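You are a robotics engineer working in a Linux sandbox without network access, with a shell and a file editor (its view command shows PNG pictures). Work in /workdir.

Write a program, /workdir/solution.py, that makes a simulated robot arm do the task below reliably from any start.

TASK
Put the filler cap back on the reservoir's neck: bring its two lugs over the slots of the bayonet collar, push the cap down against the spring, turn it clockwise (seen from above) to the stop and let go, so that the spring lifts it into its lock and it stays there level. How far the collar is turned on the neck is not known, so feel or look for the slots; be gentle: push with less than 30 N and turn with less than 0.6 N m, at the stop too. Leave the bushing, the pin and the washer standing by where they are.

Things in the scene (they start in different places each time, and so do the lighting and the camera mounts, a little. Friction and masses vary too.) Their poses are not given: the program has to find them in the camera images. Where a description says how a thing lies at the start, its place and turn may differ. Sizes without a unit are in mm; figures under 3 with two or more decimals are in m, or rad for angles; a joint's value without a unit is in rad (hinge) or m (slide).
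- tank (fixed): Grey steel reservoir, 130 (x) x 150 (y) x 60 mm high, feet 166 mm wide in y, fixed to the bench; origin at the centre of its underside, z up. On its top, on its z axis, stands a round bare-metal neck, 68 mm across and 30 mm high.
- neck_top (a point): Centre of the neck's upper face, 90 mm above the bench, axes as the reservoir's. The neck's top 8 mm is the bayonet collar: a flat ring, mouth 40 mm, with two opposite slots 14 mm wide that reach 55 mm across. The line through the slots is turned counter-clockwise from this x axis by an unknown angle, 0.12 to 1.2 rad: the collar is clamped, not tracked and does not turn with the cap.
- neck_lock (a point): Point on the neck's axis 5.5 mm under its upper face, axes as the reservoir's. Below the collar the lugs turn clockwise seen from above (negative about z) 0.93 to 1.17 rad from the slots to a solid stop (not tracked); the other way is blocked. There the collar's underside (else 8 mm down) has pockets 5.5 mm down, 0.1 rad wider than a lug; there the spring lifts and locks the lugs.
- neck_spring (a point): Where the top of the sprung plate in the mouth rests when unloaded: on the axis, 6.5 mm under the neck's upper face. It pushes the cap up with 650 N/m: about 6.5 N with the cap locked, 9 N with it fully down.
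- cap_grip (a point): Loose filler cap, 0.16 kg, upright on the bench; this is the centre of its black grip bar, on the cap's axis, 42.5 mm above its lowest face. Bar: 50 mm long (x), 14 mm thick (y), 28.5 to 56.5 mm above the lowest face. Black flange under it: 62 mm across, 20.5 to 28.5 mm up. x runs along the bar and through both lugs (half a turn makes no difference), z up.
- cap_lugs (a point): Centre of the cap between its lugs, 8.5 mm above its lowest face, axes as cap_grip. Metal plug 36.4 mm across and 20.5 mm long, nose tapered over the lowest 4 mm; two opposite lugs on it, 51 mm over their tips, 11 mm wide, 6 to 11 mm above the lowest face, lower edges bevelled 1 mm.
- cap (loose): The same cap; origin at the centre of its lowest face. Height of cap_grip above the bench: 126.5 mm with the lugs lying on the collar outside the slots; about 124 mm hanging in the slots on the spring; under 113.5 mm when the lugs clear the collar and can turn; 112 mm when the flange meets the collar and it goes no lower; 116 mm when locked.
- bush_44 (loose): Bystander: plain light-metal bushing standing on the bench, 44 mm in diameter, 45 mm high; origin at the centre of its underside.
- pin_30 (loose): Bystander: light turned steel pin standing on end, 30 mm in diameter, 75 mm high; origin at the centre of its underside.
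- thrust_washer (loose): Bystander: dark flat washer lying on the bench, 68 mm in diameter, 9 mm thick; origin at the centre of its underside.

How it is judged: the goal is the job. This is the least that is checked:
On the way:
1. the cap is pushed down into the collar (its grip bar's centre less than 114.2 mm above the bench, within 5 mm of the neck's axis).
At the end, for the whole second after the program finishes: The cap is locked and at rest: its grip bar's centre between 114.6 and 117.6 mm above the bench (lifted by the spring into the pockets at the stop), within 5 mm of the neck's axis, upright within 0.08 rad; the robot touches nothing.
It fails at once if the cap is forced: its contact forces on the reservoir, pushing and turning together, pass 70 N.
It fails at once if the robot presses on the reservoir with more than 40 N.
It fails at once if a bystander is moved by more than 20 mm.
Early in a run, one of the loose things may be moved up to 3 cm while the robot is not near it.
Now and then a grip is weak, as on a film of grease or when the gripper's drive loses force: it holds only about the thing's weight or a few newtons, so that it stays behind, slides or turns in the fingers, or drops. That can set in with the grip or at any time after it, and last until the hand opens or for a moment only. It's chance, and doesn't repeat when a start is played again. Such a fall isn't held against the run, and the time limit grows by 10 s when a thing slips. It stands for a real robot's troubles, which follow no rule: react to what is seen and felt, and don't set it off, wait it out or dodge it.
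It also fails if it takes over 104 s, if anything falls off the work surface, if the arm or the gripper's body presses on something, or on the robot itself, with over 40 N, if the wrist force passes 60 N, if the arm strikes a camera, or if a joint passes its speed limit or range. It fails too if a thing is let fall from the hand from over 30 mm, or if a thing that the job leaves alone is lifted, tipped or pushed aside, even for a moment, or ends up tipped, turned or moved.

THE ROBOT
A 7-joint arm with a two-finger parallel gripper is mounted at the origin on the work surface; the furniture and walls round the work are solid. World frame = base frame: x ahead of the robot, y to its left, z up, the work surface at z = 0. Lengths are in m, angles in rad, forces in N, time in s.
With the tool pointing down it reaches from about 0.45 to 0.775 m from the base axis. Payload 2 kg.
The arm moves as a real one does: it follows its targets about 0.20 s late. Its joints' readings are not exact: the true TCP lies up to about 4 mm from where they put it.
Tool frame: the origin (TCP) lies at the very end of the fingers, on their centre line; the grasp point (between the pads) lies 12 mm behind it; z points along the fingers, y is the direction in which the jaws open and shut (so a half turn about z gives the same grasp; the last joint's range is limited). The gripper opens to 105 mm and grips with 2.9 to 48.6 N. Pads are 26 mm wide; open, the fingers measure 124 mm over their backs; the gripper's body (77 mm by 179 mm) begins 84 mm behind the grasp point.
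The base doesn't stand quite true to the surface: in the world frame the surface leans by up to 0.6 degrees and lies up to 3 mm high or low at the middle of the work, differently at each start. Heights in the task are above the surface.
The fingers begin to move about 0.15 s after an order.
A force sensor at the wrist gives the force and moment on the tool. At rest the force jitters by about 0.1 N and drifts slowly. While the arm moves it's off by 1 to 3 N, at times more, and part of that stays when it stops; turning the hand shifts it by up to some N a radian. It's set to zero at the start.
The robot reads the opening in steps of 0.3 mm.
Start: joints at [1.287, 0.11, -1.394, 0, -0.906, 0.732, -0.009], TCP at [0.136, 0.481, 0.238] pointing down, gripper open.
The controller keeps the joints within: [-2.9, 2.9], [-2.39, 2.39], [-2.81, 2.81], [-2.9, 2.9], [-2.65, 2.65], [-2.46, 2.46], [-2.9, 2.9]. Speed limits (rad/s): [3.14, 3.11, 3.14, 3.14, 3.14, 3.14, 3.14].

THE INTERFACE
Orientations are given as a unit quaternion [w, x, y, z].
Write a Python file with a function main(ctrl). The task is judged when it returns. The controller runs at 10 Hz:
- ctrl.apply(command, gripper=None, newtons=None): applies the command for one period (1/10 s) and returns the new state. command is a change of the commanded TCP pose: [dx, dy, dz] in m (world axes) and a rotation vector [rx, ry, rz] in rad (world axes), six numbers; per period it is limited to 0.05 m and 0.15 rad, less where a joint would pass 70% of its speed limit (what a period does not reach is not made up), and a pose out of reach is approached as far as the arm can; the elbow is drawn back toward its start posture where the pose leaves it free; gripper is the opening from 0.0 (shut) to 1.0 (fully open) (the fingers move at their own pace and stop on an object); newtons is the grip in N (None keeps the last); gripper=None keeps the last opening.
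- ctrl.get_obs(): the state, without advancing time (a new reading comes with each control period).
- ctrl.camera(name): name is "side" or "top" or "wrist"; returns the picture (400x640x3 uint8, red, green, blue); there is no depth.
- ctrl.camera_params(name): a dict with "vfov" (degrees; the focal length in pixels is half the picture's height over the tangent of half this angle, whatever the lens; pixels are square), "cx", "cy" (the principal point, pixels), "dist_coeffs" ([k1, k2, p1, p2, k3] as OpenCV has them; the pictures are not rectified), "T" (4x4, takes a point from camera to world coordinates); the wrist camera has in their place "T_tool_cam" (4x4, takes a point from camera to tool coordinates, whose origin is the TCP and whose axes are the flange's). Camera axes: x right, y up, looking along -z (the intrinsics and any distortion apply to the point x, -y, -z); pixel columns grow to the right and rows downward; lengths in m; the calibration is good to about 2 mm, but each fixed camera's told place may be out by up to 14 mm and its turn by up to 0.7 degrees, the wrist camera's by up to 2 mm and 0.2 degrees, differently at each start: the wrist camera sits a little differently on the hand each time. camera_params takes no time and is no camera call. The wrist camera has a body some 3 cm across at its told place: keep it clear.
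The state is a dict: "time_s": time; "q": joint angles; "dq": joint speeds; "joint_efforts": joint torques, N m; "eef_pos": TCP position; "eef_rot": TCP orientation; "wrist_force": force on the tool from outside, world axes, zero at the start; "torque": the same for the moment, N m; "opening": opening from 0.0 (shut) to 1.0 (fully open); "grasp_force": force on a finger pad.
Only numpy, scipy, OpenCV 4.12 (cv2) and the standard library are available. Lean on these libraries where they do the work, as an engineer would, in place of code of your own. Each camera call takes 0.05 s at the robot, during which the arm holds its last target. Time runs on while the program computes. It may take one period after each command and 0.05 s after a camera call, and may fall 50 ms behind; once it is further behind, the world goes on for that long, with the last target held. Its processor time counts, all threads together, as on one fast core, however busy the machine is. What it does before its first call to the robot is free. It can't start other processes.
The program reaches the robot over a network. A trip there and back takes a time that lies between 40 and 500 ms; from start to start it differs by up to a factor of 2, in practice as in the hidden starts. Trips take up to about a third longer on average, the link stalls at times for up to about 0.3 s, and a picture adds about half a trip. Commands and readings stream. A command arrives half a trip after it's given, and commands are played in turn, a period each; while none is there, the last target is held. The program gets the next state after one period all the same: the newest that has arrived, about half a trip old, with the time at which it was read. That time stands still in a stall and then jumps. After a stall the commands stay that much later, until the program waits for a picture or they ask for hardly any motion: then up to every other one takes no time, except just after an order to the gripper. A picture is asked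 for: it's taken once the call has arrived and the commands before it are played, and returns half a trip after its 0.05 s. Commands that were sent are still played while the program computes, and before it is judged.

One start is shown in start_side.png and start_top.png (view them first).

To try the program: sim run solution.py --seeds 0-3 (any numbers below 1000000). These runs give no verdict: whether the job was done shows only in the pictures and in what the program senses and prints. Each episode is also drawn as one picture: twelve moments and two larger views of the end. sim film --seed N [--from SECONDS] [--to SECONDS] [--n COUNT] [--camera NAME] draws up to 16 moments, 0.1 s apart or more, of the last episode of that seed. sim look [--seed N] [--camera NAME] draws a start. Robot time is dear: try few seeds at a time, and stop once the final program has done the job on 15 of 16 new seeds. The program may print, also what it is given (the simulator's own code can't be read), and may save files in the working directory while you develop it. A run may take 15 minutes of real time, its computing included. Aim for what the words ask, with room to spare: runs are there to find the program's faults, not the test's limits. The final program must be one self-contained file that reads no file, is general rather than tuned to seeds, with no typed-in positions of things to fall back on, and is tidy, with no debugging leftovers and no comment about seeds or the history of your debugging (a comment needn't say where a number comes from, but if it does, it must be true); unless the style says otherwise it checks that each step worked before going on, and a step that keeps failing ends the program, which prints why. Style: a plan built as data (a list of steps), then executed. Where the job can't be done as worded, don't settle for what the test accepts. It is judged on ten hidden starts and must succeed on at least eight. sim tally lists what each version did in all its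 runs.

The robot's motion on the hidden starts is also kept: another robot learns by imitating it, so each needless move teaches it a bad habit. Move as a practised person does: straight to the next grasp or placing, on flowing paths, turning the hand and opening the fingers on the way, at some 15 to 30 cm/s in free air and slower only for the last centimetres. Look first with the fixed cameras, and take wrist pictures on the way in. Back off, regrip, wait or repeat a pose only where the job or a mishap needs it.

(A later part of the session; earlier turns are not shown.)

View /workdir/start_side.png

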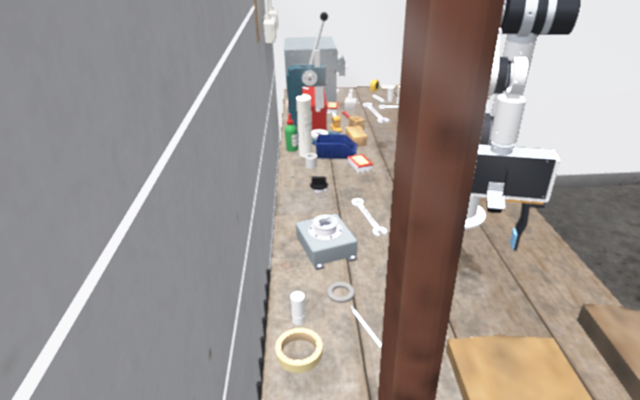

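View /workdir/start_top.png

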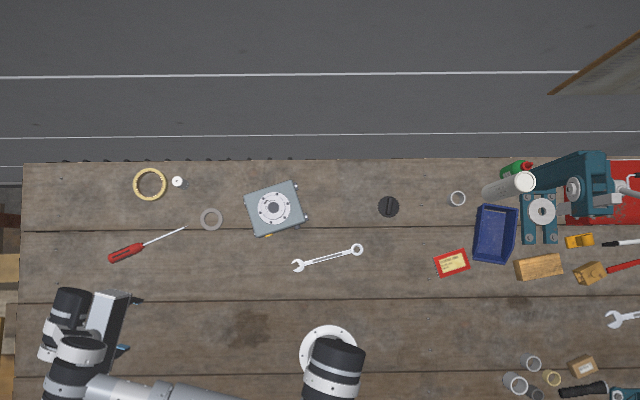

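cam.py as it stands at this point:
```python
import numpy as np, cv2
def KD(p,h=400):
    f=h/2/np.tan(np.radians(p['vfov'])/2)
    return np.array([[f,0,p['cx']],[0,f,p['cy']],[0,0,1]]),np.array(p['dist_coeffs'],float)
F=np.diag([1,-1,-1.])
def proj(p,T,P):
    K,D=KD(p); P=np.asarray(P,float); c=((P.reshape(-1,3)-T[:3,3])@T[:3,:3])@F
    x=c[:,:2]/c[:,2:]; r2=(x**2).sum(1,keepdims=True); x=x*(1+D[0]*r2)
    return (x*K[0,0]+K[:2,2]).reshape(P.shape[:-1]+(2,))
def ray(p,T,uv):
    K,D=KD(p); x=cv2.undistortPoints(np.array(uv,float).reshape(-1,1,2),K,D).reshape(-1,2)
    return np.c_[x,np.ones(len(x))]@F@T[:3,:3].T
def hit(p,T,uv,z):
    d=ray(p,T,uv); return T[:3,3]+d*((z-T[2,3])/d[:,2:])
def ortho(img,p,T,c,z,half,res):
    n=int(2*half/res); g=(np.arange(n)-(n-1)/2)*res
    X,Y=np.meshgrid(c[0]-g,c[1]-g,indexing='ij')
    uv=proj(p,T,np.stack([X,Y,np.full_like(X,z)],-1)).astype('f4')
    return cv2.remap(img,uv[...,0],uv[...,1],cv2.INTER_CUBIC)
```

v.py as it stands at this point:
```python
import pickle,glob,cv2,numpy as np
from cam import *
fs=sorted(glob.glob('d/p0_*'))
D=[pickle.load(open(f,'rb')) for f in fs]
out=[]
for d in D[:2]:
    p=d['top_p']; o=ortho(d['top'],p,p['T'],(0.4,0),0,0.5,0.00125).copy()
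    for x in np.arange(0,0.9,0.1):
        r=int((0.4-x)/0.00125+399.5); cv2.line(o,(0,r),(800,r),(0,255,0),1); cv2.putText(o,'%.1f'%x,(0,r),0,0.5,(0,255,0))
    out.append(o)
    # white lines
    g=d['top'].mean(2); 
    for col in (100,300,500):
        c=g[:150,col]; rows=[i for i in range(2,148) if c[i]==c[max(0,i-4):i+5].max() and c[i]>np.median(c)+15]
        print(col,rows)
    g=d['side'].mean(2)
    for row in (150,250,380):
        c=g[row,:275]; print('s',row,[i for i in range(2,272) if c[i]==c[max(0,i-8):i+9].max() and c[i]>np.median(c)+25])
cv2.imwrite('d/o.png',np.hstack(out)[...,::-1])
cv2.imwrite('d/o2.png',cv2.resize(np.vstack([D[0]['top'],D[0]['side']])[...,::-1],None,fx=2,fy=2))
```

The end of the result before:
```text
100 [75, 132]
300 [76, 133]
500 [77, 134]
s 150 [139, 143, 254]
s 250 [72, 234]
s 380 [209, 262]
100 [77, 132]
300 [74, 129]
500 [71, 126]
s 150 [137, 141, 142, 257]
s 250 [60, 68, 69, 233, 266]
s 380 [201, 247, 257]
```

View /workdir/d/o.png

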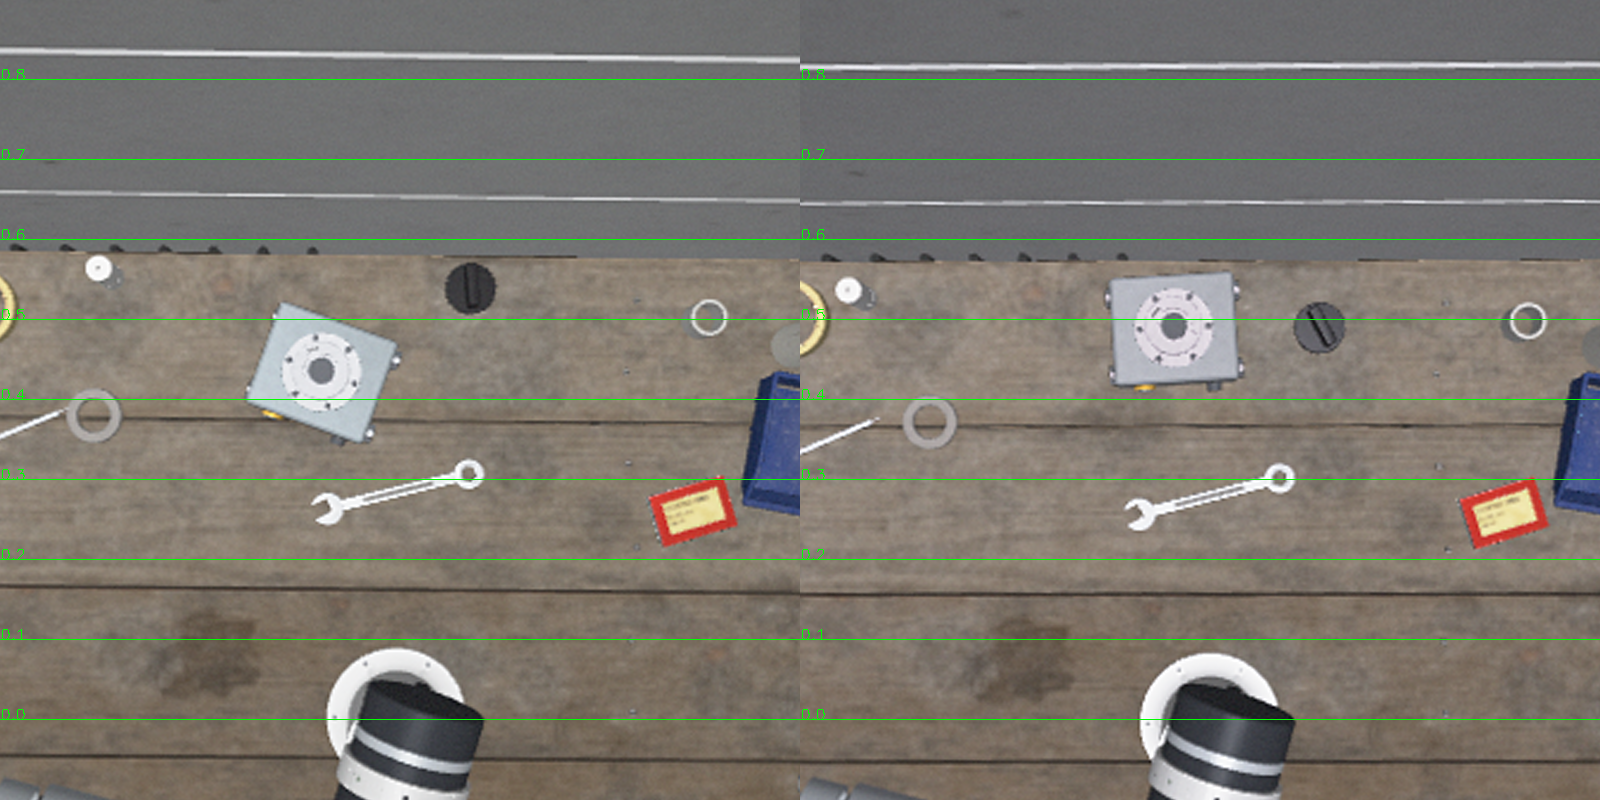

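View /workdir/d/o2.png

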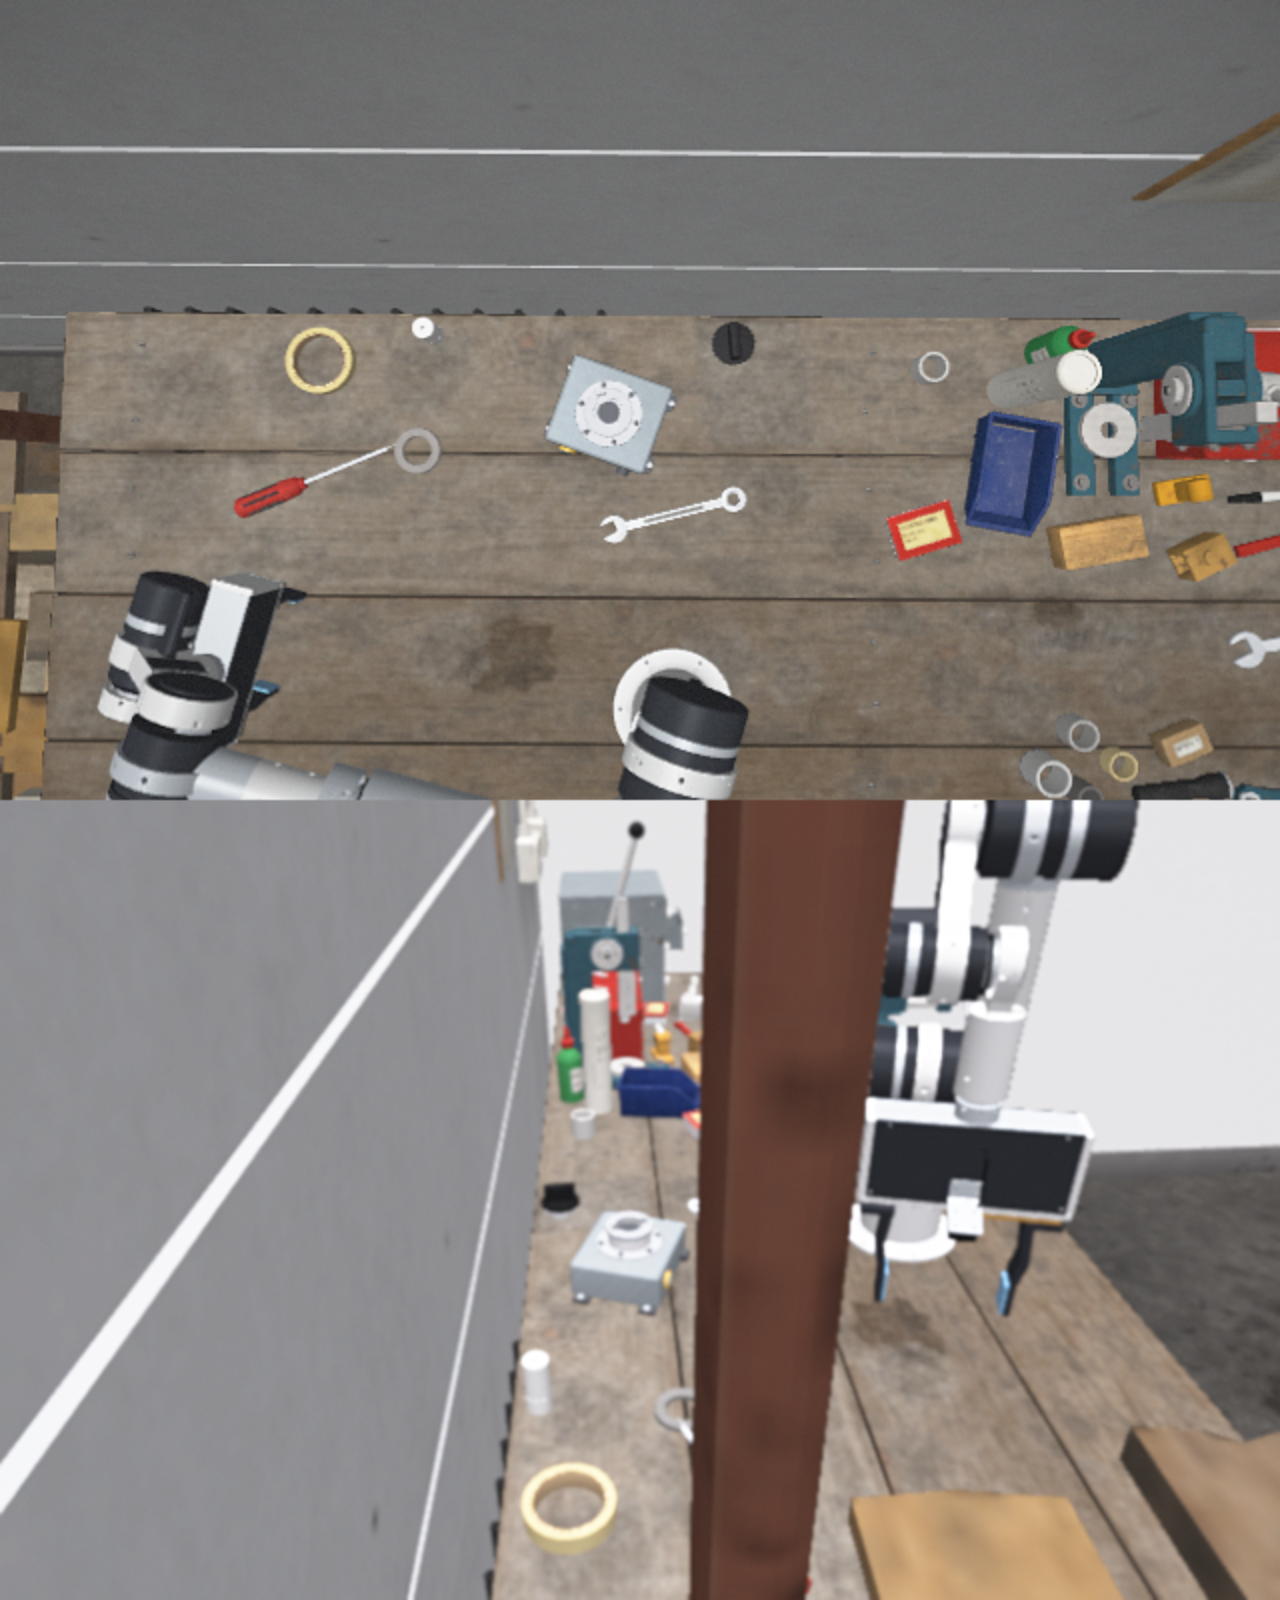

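```bash
cd /workdir; cat > v.py <<'E'
import pickle,glob,cv2,numpy as np
from cam import *
fs=sorted(glob.glob('d/p0_*'))
D=[pickle.load(open(f,'rb')) for f in fs]
for d,tp,sp in ((D[0],[(300,76),(300,133)],[(72,250),(234,250)]),(D[1],[(300,74),(300,129)],[(68.5,250),(233,250)])):
  for a,b in zip(tp,sp):
    p,q=d['top_p'],d['side_p']
    r1=ray(p,p['T'],a)[0][[0,2]]; r2=ray(q,q['T'],b)[0][[0,2]]
    s=np.linalg.solve(np.c_[r1,-r2],(q['T'][:3,3]-p['T'][:3,3])[[0,2]])
    print(p['T'][[0,2],3]+s[0]*r1)
from scipy.spatial.transform import Rotation as R
o=D[0]['obs']; print(R.from_quat(o['eef_rot'],scalar_first=True).as_matrix())
E
python v.py
```

```text
[0.64254732 0.53272025]
[ 0.73151994 -0.3315154 ]
[0.61743801 0.56517361]
[0.60746333 0.16612353]
[[-2.71367793e-01 -9.62475613e-01 -4.64216174e-04]
 [-9.62474727e-01  2.71368175e-01 -1.30879853e-03]
 [ 1.38566017e-03  9.16305649e-05 -9.99999036e-01]]
```

```bash
cd /workdir; cat > v.py <<'E'
import pickle,glob,cv2,numpy as np
from cam import *
fs=sorted(glob.glob('d/p0_*'))
D=[pickle.load(open(f,'rb')) for f in fs]
out=[];o2=[]
def disc(r0,r1,res,n):
    g=np.arange(-n,n+1)*res; r=np.hypot(*np.meshgrid(g,g)); k=((r>=r0)&(r<r1)).astype('f4'); return k/k.sum()
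for d in D:
    p=d['top_p']; res=0.002; c=(0.45,0); half=0.4
    o=ortho(d['top'],p,p['T'],c,0.08,half,res).astype('f4'); g=o.mean(2)
    f=lambda im,a,b: cv2.filter2D(im,-1,disc(a,b,res,35))
    s=np.minimum(f(g,.022,.044)-f(g,0,.012),2*(f(g,.022,.044)-f(g,.05,.062)+20))-2*np.abs(f(o[...,0]-o[...,2],.05,.062))
    i,j=np.unravel_index(s.argmax(),s.shape); n=np.array(c)-(np.array([i,j])-199.5)*res
    out.append(ortho(d['top'],p,p['T'],n,0.08,0.11,0.0005))
    o=ortho(d['top'],p,p['T'],c,0.03,half,res).astype('f4'); g=np.log(o.max(2)+10)
    s=f(g,.035,.045)-f(g,0,.028)
    i,j=np.unravel_index(s.argmax(),s.shape); k=np.array(c)-(np.array([i,j])-199.5)*res
    o2.append(ortho(d['top'],p,p['T'],k,0.03,0.055,0.00025))
    print(n,k)
cv2.imwrite('d/o.png',np.vstack([np.hstack(x) for x in (out[:4],out[4:],o2[:4],o2[4:])])[...,::-1])
E
python v.py
```

View /workdir/d/o.png

```text
[0.051 0.031] [ 0.533 -0.087]
[0.051 0.009] [ 0.489 -0.147]
[0.051 0.021] [ 0.447 -0.223]
[0.051 0.035] [0.051 0.007]
[ 0.051 -0.017] [ 0.513 -0.105]
[0.051 0.015] [ 0.465 -0.077]
[0.051 0.007] [ 0.415 -0.081]
[0.051 0.019] [ 0.441 -0.039]
```

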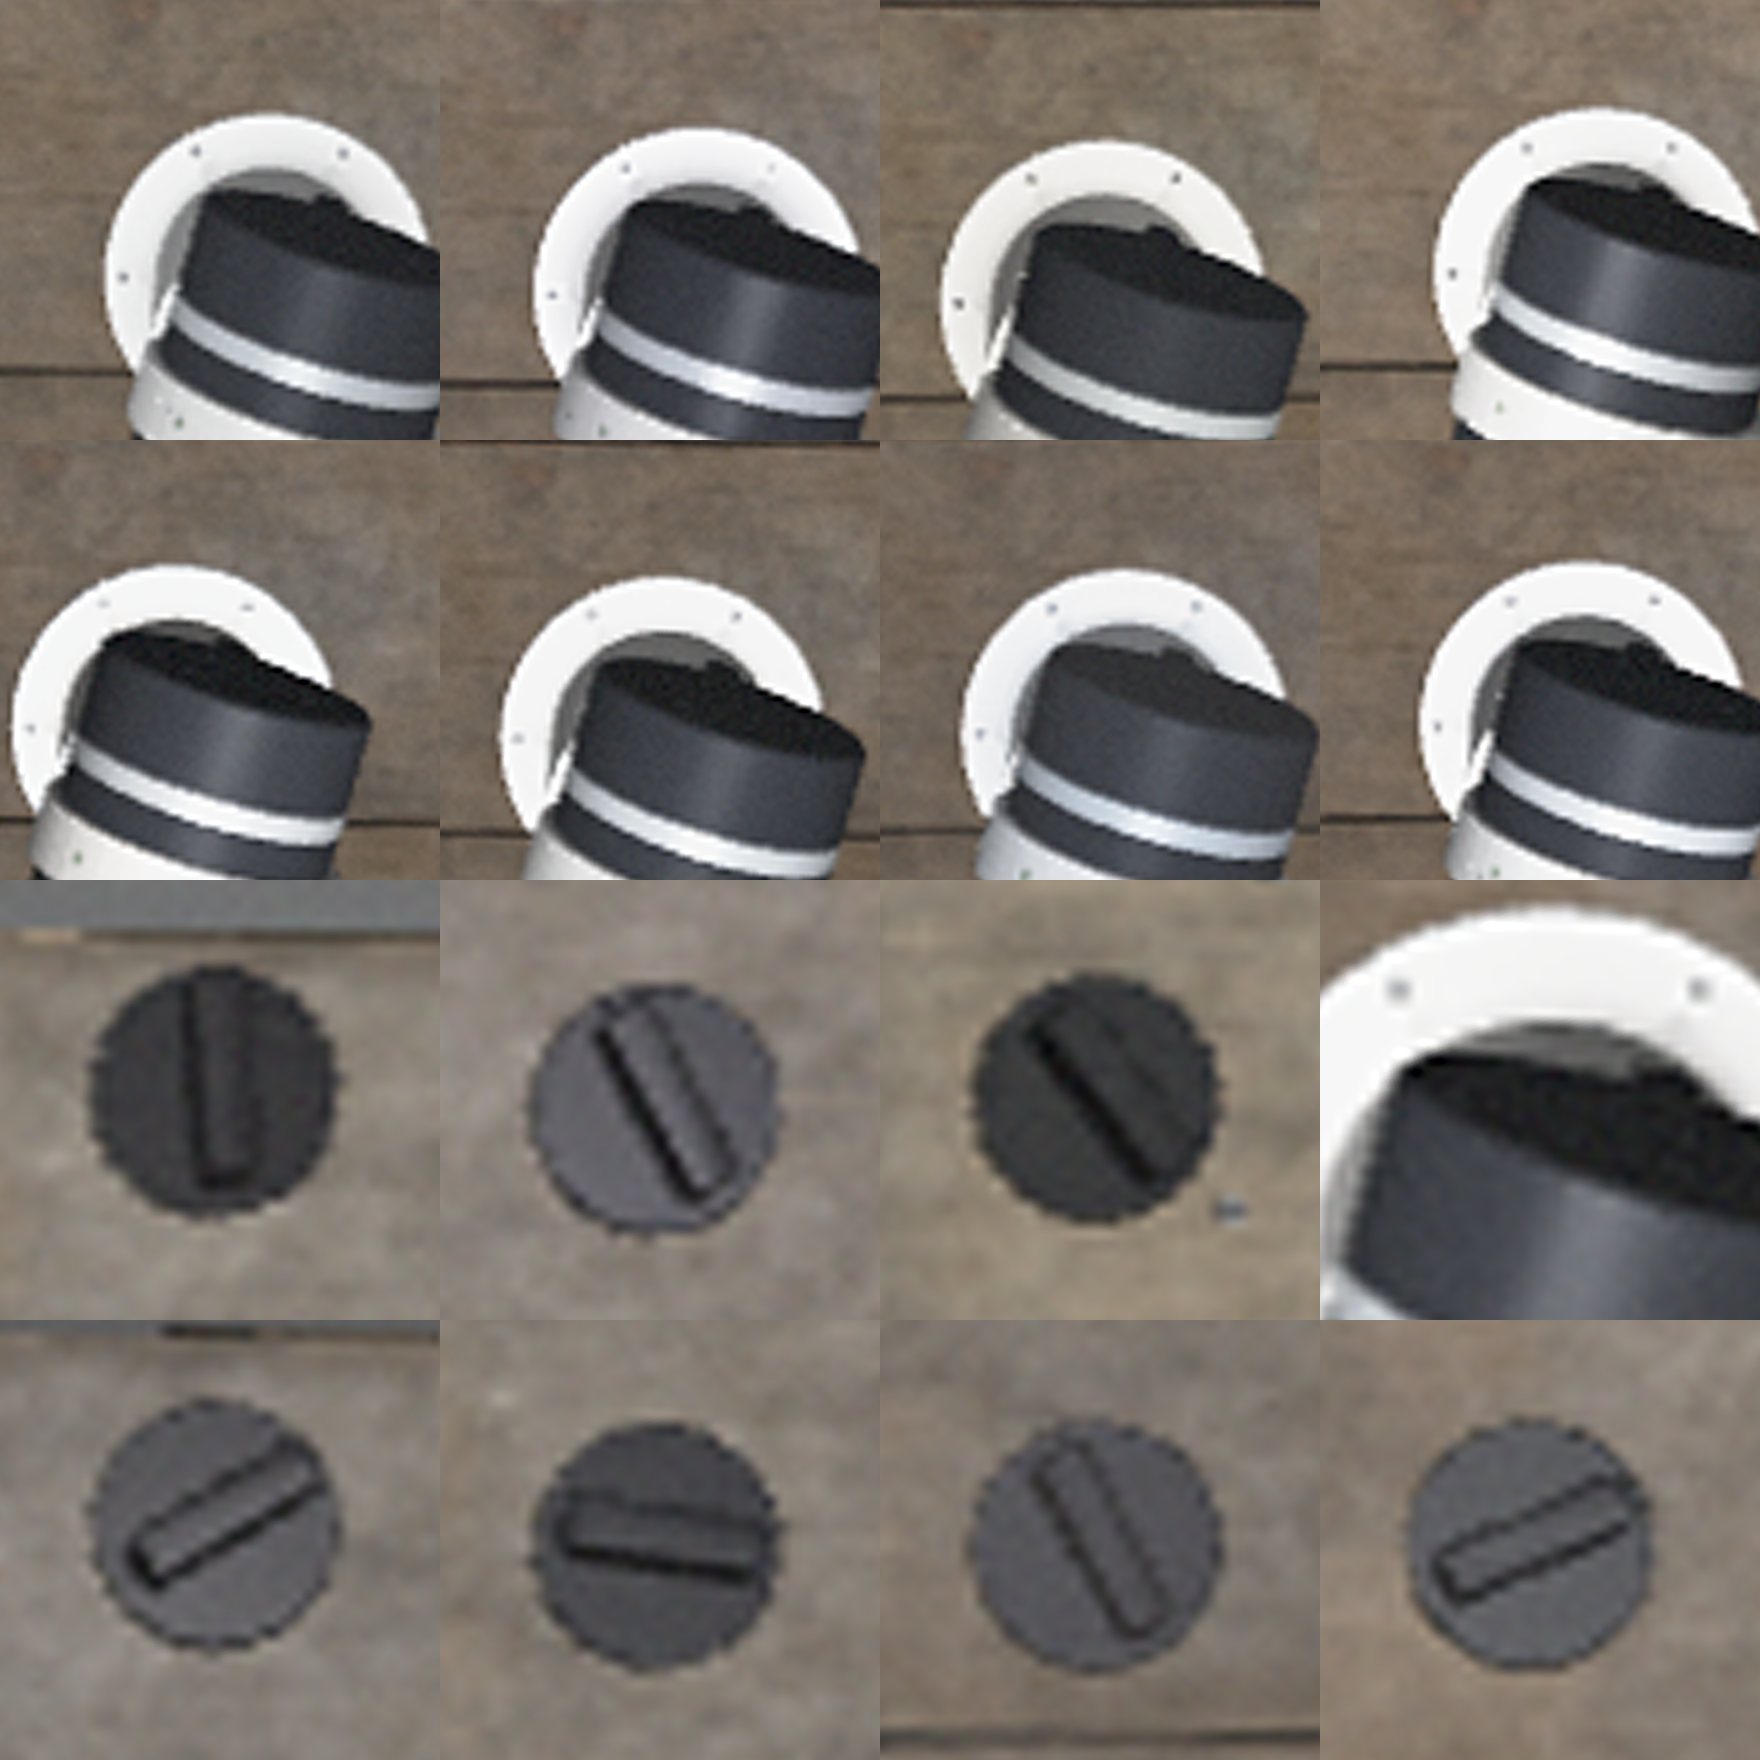

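```bash
cd /workdir; cat cam.py > probe1.py; cat >> probe1.py <<'E'
import pickle,time
from scipy.spatial.transform import Rotation as R
def disc(r0,r1,res,n):
    g=np.arange(-n,n+1)*res; r=np.hypot(*np.meshgrid(g,g)); k=((r>=r0)&(r<r1)).astype('f4'); return k/k.sum()
def find(img,p):
    res=0.002; c=(0.5,0); half=0.3
    f=lambda im,a,b: cv2.filter2D(im,-1,disc(a,b,res,35))
    o=ortho(img,p,p['T'],c,0.08,half,res).astype('f4'); g=o.mean(2)
    s=np.minimum(f(g,.022,.044)-f(g,0,.012),2*(f(g,.022,.044)-f(g,.05,.062)+20))-2*np.abs(f(o[...,0]-o[...,2],.05,.062))
    i,j=np.unravel_index(s.argmax(),s.shape); n=np.array(c)-(np.array([i,j])-149.5)*res
    o=ortho(img,p,p['T'],c,0.03,half,res).astype('f4'); g=np.log(o.max(2)+10)
    s=f(g,.035,.045)-f(g,0,.028)
    i,j=np.unravel_index(s.argmax(),s.shape); k=np.array(c)-(np.array([i,j])-149.5)*res
    return n,k
def down(psi): return R.from_euler('z',psi+np.pi)*R.from_euler('x',np.pi)
def main(ctrl):
    L=[];P=[]
    img=ctrl.camera('top'); p=ctrl.camera_params('top'); n,k=find(img,p); print(n,k)
    o=ctrl.get_obs(); st={'p':o['eef_pos'].copy(),'R':R.from_quat(o['eef_rot'],scalar_first=True)}
    x=-st['R'].as_matrix()[:,0]; st['psi']=np.arctan2(x[1],x[0])
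    def step(p,psi,g=None):
        Rn=down(psi); o=ctrl.apply(np.r_[p-st['p'],(Rn*st['R'].inv()).as_rotvec()],gripper=g); st.update(p=p,R=Rn,psi=psi); L.append((p,psi,o))
    def go(p,psi,g=None):
        p=np.array(p);a=st['p'];s0=st['psi']; N=int(max(np.linalg.norm(p-a)/0.018,abs(psi-s0)/0.08,5))
        cyl=lambda p:np.array([np.hypot(*p[:2]),np.arctan2(p[1],p[0]),p[2]])
        for i in range(1,N+1):
            u=i/N;u=u*u*(3-2*u); r,t,z=cyl(a)+(cyl(p)-cyl(a))*u
            step(np.array([r*np.cos(t),r*np.sin(t),z]),s0+(psi-s0)*u,g)
    def pic(tag):
        t0=ctrl.get_obs(); im=ctrl.camera('wrist'); P.append((tag,im,ctrl.get_obs(),t0,len(L)))
    def hold(N=6):
        for i in range(N): step(st['p'],st['psi'])
    def look(tag,p,psi,g=None):
        go(p,psi,g); pic(tag+'m'); hold(); pic(tag); o=ctrl.get_obs(); print(tag,np.round(o['eef_pos']-p,4),np.round(o['q'],2),np.round(o['wrist_force'],1))
    look('n0',[n[0]-.02,n[1]+.1,0.24],0.9,0.4)
    look('n1',[n[0],n[1],0.19],0.6)
    look('n2',[n[0],n[1],0.19],0.0)
    look('n3',[n[0],n[1],0.15],1.2)
    look('c0',[min(k[0],0.48),k[1],0.16],0.8)
    look('c1',[min(k[0],0.48),k[1],0.10],-0.4)
    look('w',[0.48,k[1],0.3],0)
    look('w2',[0.44,k[1]-0.1,0.25],-1.5)
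    pickle.dump(dict(L=L,P=P,top=img,top_p=p,wp=ctrl.camera_params('wrist'),n=n,k=k),open('/workdir/d/p1_%d.pkl'%(time.time()*1000),'wb'))
E
sim run probe1.py --seeds 0-2
cat > v.py <<'E'
import pickle,glob,cv2,numpy as np
for i,f in enumerate(sorted(glob.glob('d/p1_*'))):
    d=pickle.load(open(f,'rb')); t=[p[1] for p in d['P'][1::2]]+[d['top']]
    cv2.imwrite('d/o%d.png'%i,np.vstack([np.hstack(t[j:j+3]) for j in (0,3,6)])[...,::-1])
E
python v.py
```

View /workdir/d/o0.png

```text
seed 0: ran (20.19 s, 0.25 s of it while the program computed)
  peaks (forces smoothed over 0.04 s; joint_speed as a share of its limit): {'wrist_N': 1.07, 'joint_speed': 0.37}
  printed:
    [0.435 0.093] [ 0.533 -0.087]
    n0 [0.0002 0.0001 0.0006] [ 0.43 -0.   -1.5   0.   -0.94  0.7  -0.47] [ 0.4  0.  -0.1]
    n1 [0.0001 0.0002 0.0006] [ 0.2  -0.02 -1.63  0.   -0.92  0.61 -0.4 ] [ 0.8 -0.4 -0.2]
    n2 [0.0004 0.0002 0.0006] [ 0.2  -0.02 -1.63  0.   -0.92  0.61  0.2 ] [ 1.  -1.1 -0. ]
    n3 [0.     0.0006 0.0006] [ 0.2   0.01 -1.7   0.   -0.88  0.55 -1.  ] [ 0.2 -0.1 -0. ]
    c0 [0.0002 0.0004 0.0006] [-0.19  0.11 -1.57  0.   -0.86  0.6  -0.99] [ 0.4 -0.4 -0.2]
    c1 [0.0002 0.0003 0.0007] [-0.19  0.16 -1.66  0.   -0.81  0.51  0.21] [ 0.9 -1.7  0.1]
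    w [0.0001 0.0003 0.0005] [-0.19  0.07 -1.29 -0.   -0.95  0.83 -0.19] [ 1.2 -1.  -0.2]
    w2 [0.     0.0003 0.0006] [-0.41  0.05 -1.43 -0.   -0.93  0.73  1.09] [-0.2 -2.6 -0.1]
seed 1: ran (21.78 s, 0.06 s of it while the program computed)
  peaks (forces smoothed over 0.04 s; joint_speed as a share of its limit): {'wrist_N': 0.95, 'joint_speed': 0.37}
  printed:
    [0.445 0.105] [ 0.447 -0.223]
    n0 [0.0002 0.0001 0.0006] [ 0.44  0.04 -1.46  0.   -0.93  0.71 -0.46] [-0.4  0.  -0.2]
    n1 [0.0001 0.0002 0.0006] [ 0.22  0.01 -1.6   0.   -0.91  0.62 -0.38] [-0.7  0.   0. ]
    n2 [0.0004 0.0002 0.0006] [ 0.22  0.01 -1.6   0.   -0.91  0.62  0.22] [-1.   0.4  0.1]
    n3 [0.     0.0006 0.0006] [ 0.22  0.04 -1.67  0.   -0.87  0.56 -0.98] [ 0.1 -0.1  0.1]
    c0 [0.0002 0.0002 0.0006] [-0.47  0.14 -1.54  0.   -0.85  0.61 -1.27] [-0.3  0.   0.3]
    c1 [0.0001 0.0002 0.0006] [-0.47  0.19 -1.63  0.   -0.8   0.52 -0.07] [-1.5  0.5 -0. ]
    w [-0.      0.0001  0.0006] [-0.44  0.18 -1.18  0.   -0.91  0.87 -0.44] [-0.9  0.  -0. ]
    w2 [0.0001 0.0003 0.0006] [-0.64  0.23 -1.24 -0.   -0.87  0.8   0.86] [-1.1  1.5 -0.1]
seed 2: ran (20.77 s, 0.1 s of it while the program computed)
  peaks (forces smoothed over 0.04 s; joint_speed as a share of its limit): {'wrist_N': 1.07, 'joint_speed': 0.37}
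  printed:
    [0.463 0.103] [ 0.477 -0.105]
    n0 [0.0002 0.0001 0.0006] [ 0.42  0.08 -1.42  0.   -0.92  0.72 -0.48] [-0.  -0.2  0.2]
    n1 [0.0001 0.0002 0.0006] [ 0.21  0.06 -1.55  0.   -0.89  0.63 -0.39] [ 0.  -0.2  0. ]
    n2 [0.0003 0.0002 0.0006] [ 0.21  0.06 -1.55  0.   -0.89  0.63  0.21] [-0.5 -0.3  0.2]
    n3 [0.0001 0.0006 0.0007] [ 0.21  0.08 -1.62  0.   -0.86  0.57 -0.99] [-0.1 -0.1  0. ]
    c0 [0.0001 0.0004 0.0006] [-0.23  0.11 -1.57  0.   -0.86  0.6  -1.03] [-0.1 -0.1  0. ]
    c1 [0.0001 0.0003 0.0006] [-0.23  0.16 -1.66  0.   -0.81  0.51  0.18] [-0.4 -0.   0. ]
    w [0.0001 0.0001 0.0006] [-0.22  0.08 -1.28 -0.   -0.94  0.83 -0.22] [-0.3 -0.2  0.1]
    w2 [0.0001 0.0002 0.0006] [-0.44  0.07 -1.41 -0.   -0.92  0.74  1.06] [-0.7  0.3 -0.1]
seed 0 drawn, picture: /workdir/pics/film_11_0.png
seed 1 drawn, picture: /workdir/pics/film_11_1.png
seed 2 drawn, picture: /workdir/pics/film_11_2.png
3 run
```

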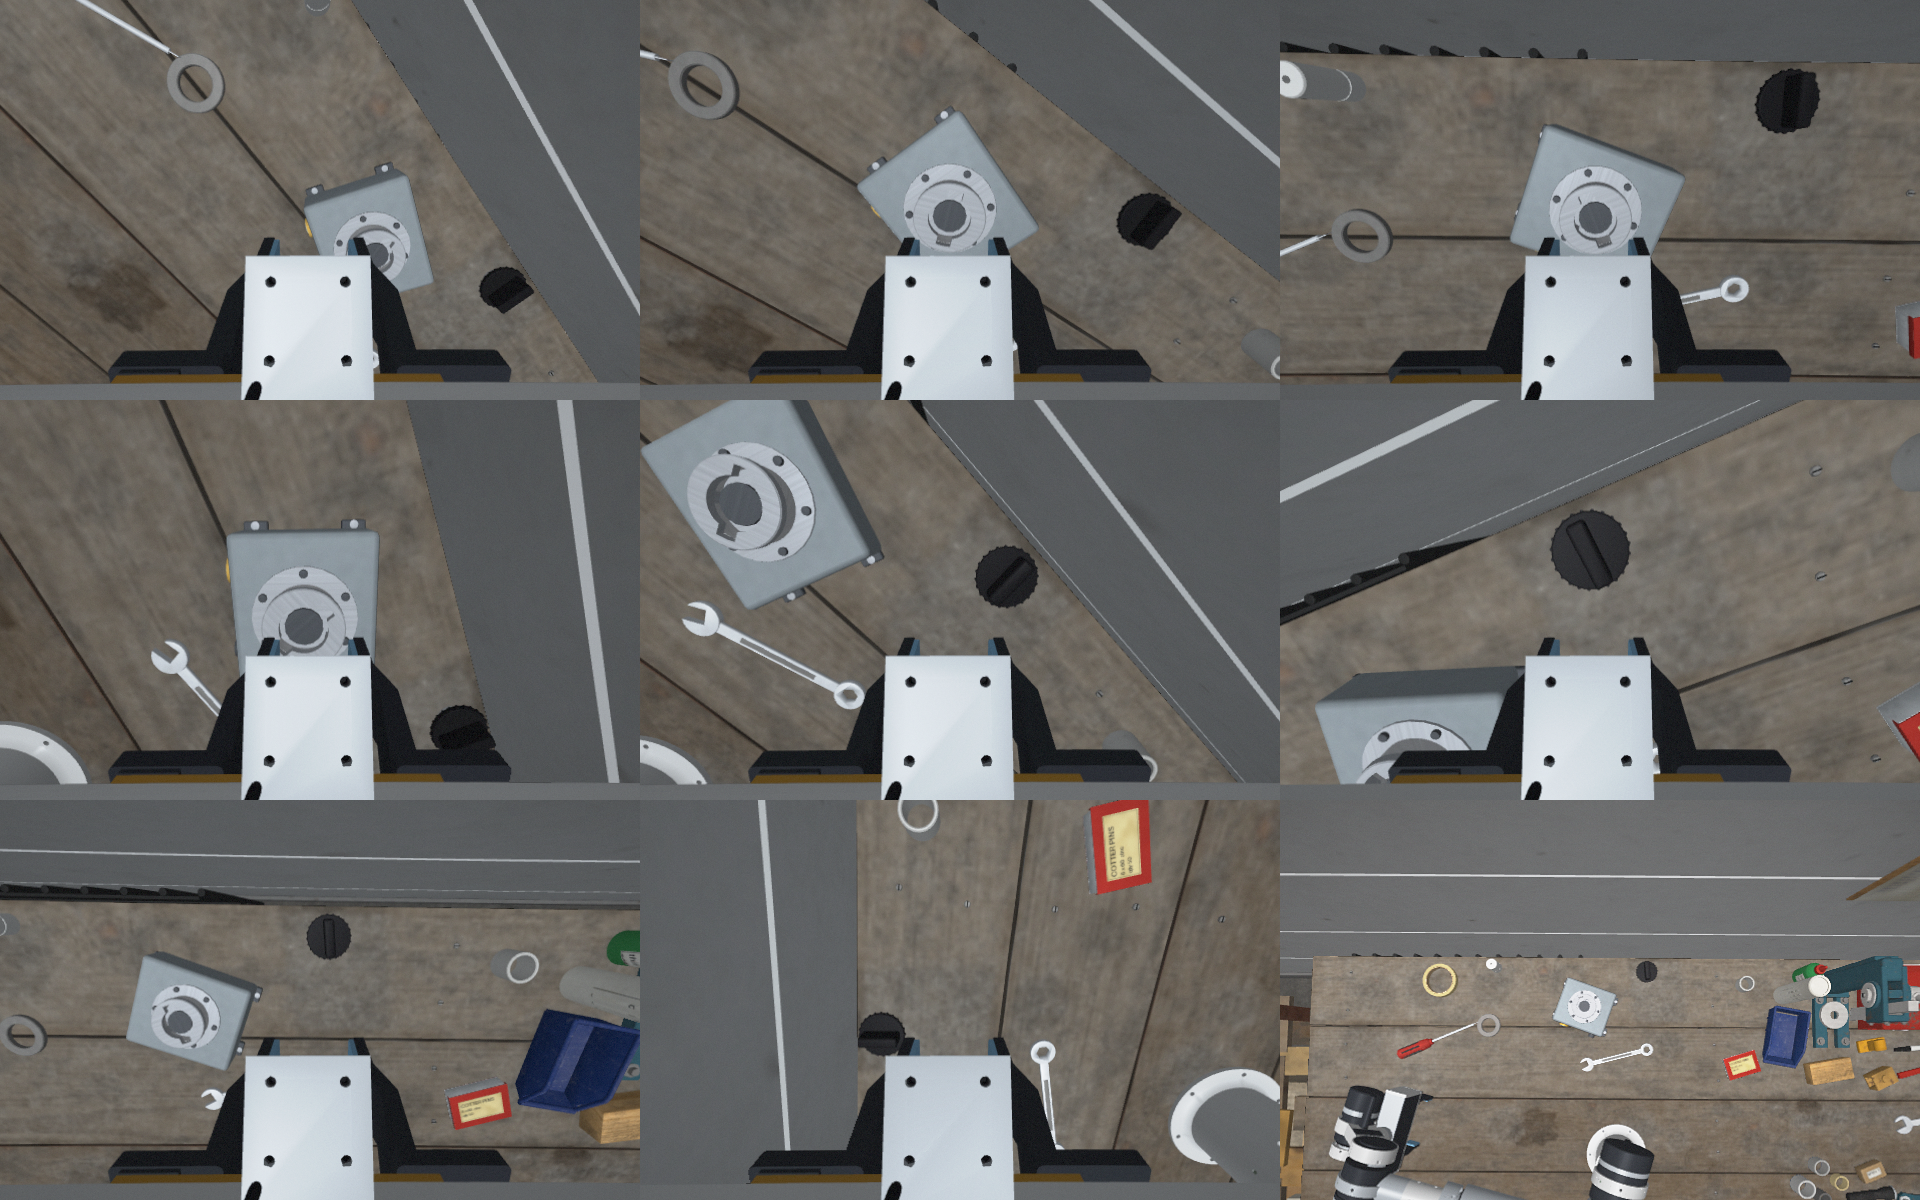

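```bash
cd /workdir; cat >> cam.py <<'E'
from scipy.spatial.transform import Rotation as R
def Tw(wp,o):
    T=np.eye(4); T[:3,:3]=R.from_quat(o['eef_rot'],scalar_first=True).as_matrix(); T[:3,3]=o['eef_pos']; return T@wp['T_tool_cam']
E
cat > v.py <<'E'
import pickle,glob,cv2,numpy as np
from cam import *
np.set_printoptions(precision=4,suppress=True,linewidth=160)
rows=[]
for i,f in enumerate(sorted(glob.glob('d/p1_*'))):
    d=pickle.load(open(f,'rb')); P={p[0]:p for p in d['P']}; wp=d['wp']
    rows.append(np.hstack([ortho(P[t][1],wp,Tw(wp,P[t][2]),d['n'],0.09,0.06,0.00032) for t in ('n1','n2','n3','c0','w')]))
    if i==0:
        A=[];b=[]
        for t,uv in (('n0',(520,93)),('n1',(540,78)),('n3',(590,200)),('c0',(520,155)),('c1',(110,47)),('w',(320,56)),('w2',(133,150))):
            g=P[t][1].mean(2); 
            T=Tw(wp,P[t][2]); r=ray(wp,T,uv)[0]; nrm=np.array([r[2],-r[0]]); nrm/=np.linalg.norm(nrm); A.append(nrm); b.append(nrm@T[[0,2],3])
        s=np.linalg.lstsq(np.array(A),np.array(b))[0]; print('wall',s,np.array(A)@s-b)
        for p,psi,o in d['L'][:40]: print(round(o['time_s'],3),p,o['eef_pos'],o['wrist_force'],round(o['opening'],3))
    print([(p[0],round(p[3]['time_s'],3),round(p[2]['time_s'],3),round(d['L'][min(p[4],len(d['L'])-1)][2]['time_s'],3)) for p in d['P'][:6]])
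cv2.imwrite('d/o.png',np.vstack(rows)[...,::-1])
E
python v.py
```

View /workdir/d/o.png

```text
wall [0.6205 0.1183] [ 0.0009 -0.0023  0.0002  0.0004 -0.0005  0.0006  0.0008]
0.5 [0.138  0.48   0.2379] [0.1356 0.481  0.2379] [ 0.0146 -0.0482  0.0207] 1.0
0.592 [0.1449 0.4772 0.2379] [0.1356 0.481  0.2379] [-0.1249  0.1838 -0.0801] 1.0
0.692 [0.1558 0.4726 0.238 ] [0.1356 0.481  0.2379] [-0.8219  0.2452  0.0533] 0.975
0.792 [0.17   0.466  0.2381] [0.1385 0.4802 0.2379] [-0.909   0.6665 -0.5961] 0.834
0.892 [0.1869 0.4575 0.2382] [0.146  0.4775 0.2384] [-0.8891 -0.5845 -0.8072] 0.672
1.0 [0.206  0.4469 0.2383] [0.1585 0.4727 0.2387] [-0.0603  0.449  -0.8522] 0.494
1.092 [0.2264 0.4342 0.2384] [0.1719 0.4667 0.2389] [-0.4944  0.3451  0.0577] 0.414
1.192 [0.2477 0.4194 0.2385] [0.1885 0.4581 0.239 ] [ 0.1652  0.0443 -0.135 ] 0.401
1.292 [0.2691 0.4028 0.2387] [0.2072 0.4477 0.2392] [-1.4175 -0.3408 -0.1325] 0.401
1.392 [0.2901 0.3844 0.2388] [0.2273 0.4352 0.2393] [-0.05    1.4438 -0.3691] 0.401
1.5 [0.3103 0.3646 0.2389] [0.25   0.4194 0.2394] [ 0.6437  1.5296 -0.0894] 0.401
1.592 [0.3291 0.3437 0.2391] [0.2694 0.4042 0.2396] [-0.4586  1.4444  0.8128] 0.401
1.692 [0.3462 0.3223 0.2392] [0.2903 0.3861 0.2397] [ 0.3737 -0.4344 -0.7727] 0.401
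1.792 [0.3615 0.3008 0.2394] [0.3103 0.3664 0.2399] [-1.2555  0.7326 -0.7424] 0.401
1.892 [0.3748 0.2798 0.2395] [0.3291 0.3458 0.24  ] [2.0274 0.1234 0.4048] 0.401
2.0 [0.386  0.2599 0.2396] [0.3476 0.3228 0.2402] [ 0.7054 -0.3233  0.5013] 0.401
2.1 [0.3953 0.2415 0.2397] [0.3627 0.3015 0.2403] [0.1679 0.0593 1.2767] 0.401
2.192 [0.4026 0.2254 0.2398] [0.3748 0.2824 0.2405] [-0.4551  0.0994 -0.3707] 0.401
2.292 [0.4081 0.2119 0.2399] [0.3861 0.2625 0.2406] [1.5714 0.5299 0.5831] 0.401
2.392 [0.4119 0.2017 0.24  ] [0.3954 0.2442 0.2407] [ 0.0604 -1.1016 -0.7124] 0.401
2.492 [0.4142 0.1953 0.24  ] [0.4028 0.2281 0.2408] [-0.6017 -0.223  -0.5679] 0.401
2.592 [0.415 0.193 0.24 ] [0.4083 0.2146 0.2409] [-0.2498 -0.6563  0.1352] 0.401
2.892 [0.415 0.193 0.24 ] [0.4148 0.1951 0.2407] [ 0.5301 -0.8539  0.1993] 0.401
2.992 [0.415 0.193 0.24 ] [0.415  0.194  0.2406] [ 0.4631 -0.37   -0.0687] 0.401
3.1 [0.415 0.193 0.24 ] [0.4151 0.1937 0.2406] [ 0.754   0.2058 -0.0104] 0.401
3.192 [0.415 0.193 0.24 ] [0.4151 0.1935 0.2406] [ 0.6594 -0.2635 -0.2035] 0.401
3.292 [0.415 0.193 0.24 ] [0.4151 0.1933 0.2406] [ 0.5048 -0.0542 -0.1383] 0.401
3.392 [0.415 0.193 0.24 ] [0.4151 0.1932 0.2406] [ 0.5966 -0.1183  0.062 ] 0.401
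3.692 [0.4173 0.1857 0.2363] [0.4152 0.1931 0.2406] [ 0.5353 -0.091  -0.1595] 0.401
3.8 [0.4224 0.1673 0.227 ] [0.4152 0.1927 0.2404] [ 0.3762 -0.0705  0.2033] 0.401
3.892 [0.4279 0.1432 0.215 ] [0.4162 0.1897 0.2389] [ 0.6638  0.6186 -0.3985] 0.401
3.992 [0.4321 0.1191 0.203 ] [0.4185 0.1794 0.2336] [0.1904 1.8145 1.095 ] 0.401
4.092 [0.4343 0.1004 0.1937] [0.4219 0.1618 0.2247] [ 0.8288 -0.8713  0.6636] 0.401
4.192 [0.435 0.093 0.19 ] [0.4265 0.1405 0.2141] [ 2.1365 -2.1655  0.3999] 0.401
4.483 [0.435 0.093 0.19 ] [0.4328 0.0973 0.1927] [ 0.7516 -0.4083 -0.7817] 0.401
4.583 [0.435 0.093 0.19 ] [0.434  0.0947 0.1915] [ 1.0261 -0.5852 -0.2461] 0.401
4.683 [0.435 0.093 0.19 ] [0.4346 0.094  0.1911] [ 0.4227 -0.8803  0.3053] 0.401
4.783 [0.435 0.093 0.19 ] [0.4348 0.0938 0.1909] [ 0.6073 -0.4768 -0.1994] 0.401
4.883 [0.435 0.093 0.19 ] [0.4349 0.0936 0.1907] [ 0.713  -0.4721  0.0178] 0.401
4.983 [0.435 0.093 0.19 ] [0.435  0.0934 0.1907] [ 0.8645 -0.2809 -0.1208] 0.401
[('n0m', 2.592, 2.792, 2.892), ('n0', 3.392, 3.592, 3.692), ('n1m', 4.192, 4.383, 4.483), ('n1', 4.983, 5.183, 5.283), ('n2m', 5.892, 6.083, 6.183), ('n2', 6.692, 6.883, 6.983)]
[('n0m', 2.567, 2.792, 2.892), ('n0', 3.392, 3.617, 3.708), ('n1m', 4.217, 4.433, 4.533), ('n1', 5.042, 5.258, 5.358), ('n2m', 5.958, 6.175, 6.275), ('n2', 6.775, 6.992, 7.1)]
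[('n0m', 2.45, 2.708, 2.808), ('n0', 3.308, 3.567, 3.667), ('n1m', 4.167, 4.425, 4.525), ('n1', 5.025, 5.283, 5.383), ('n2m', 5.983, 6.25, 6.35), ('n2', 6.85, 7.108, 7.208)]
```

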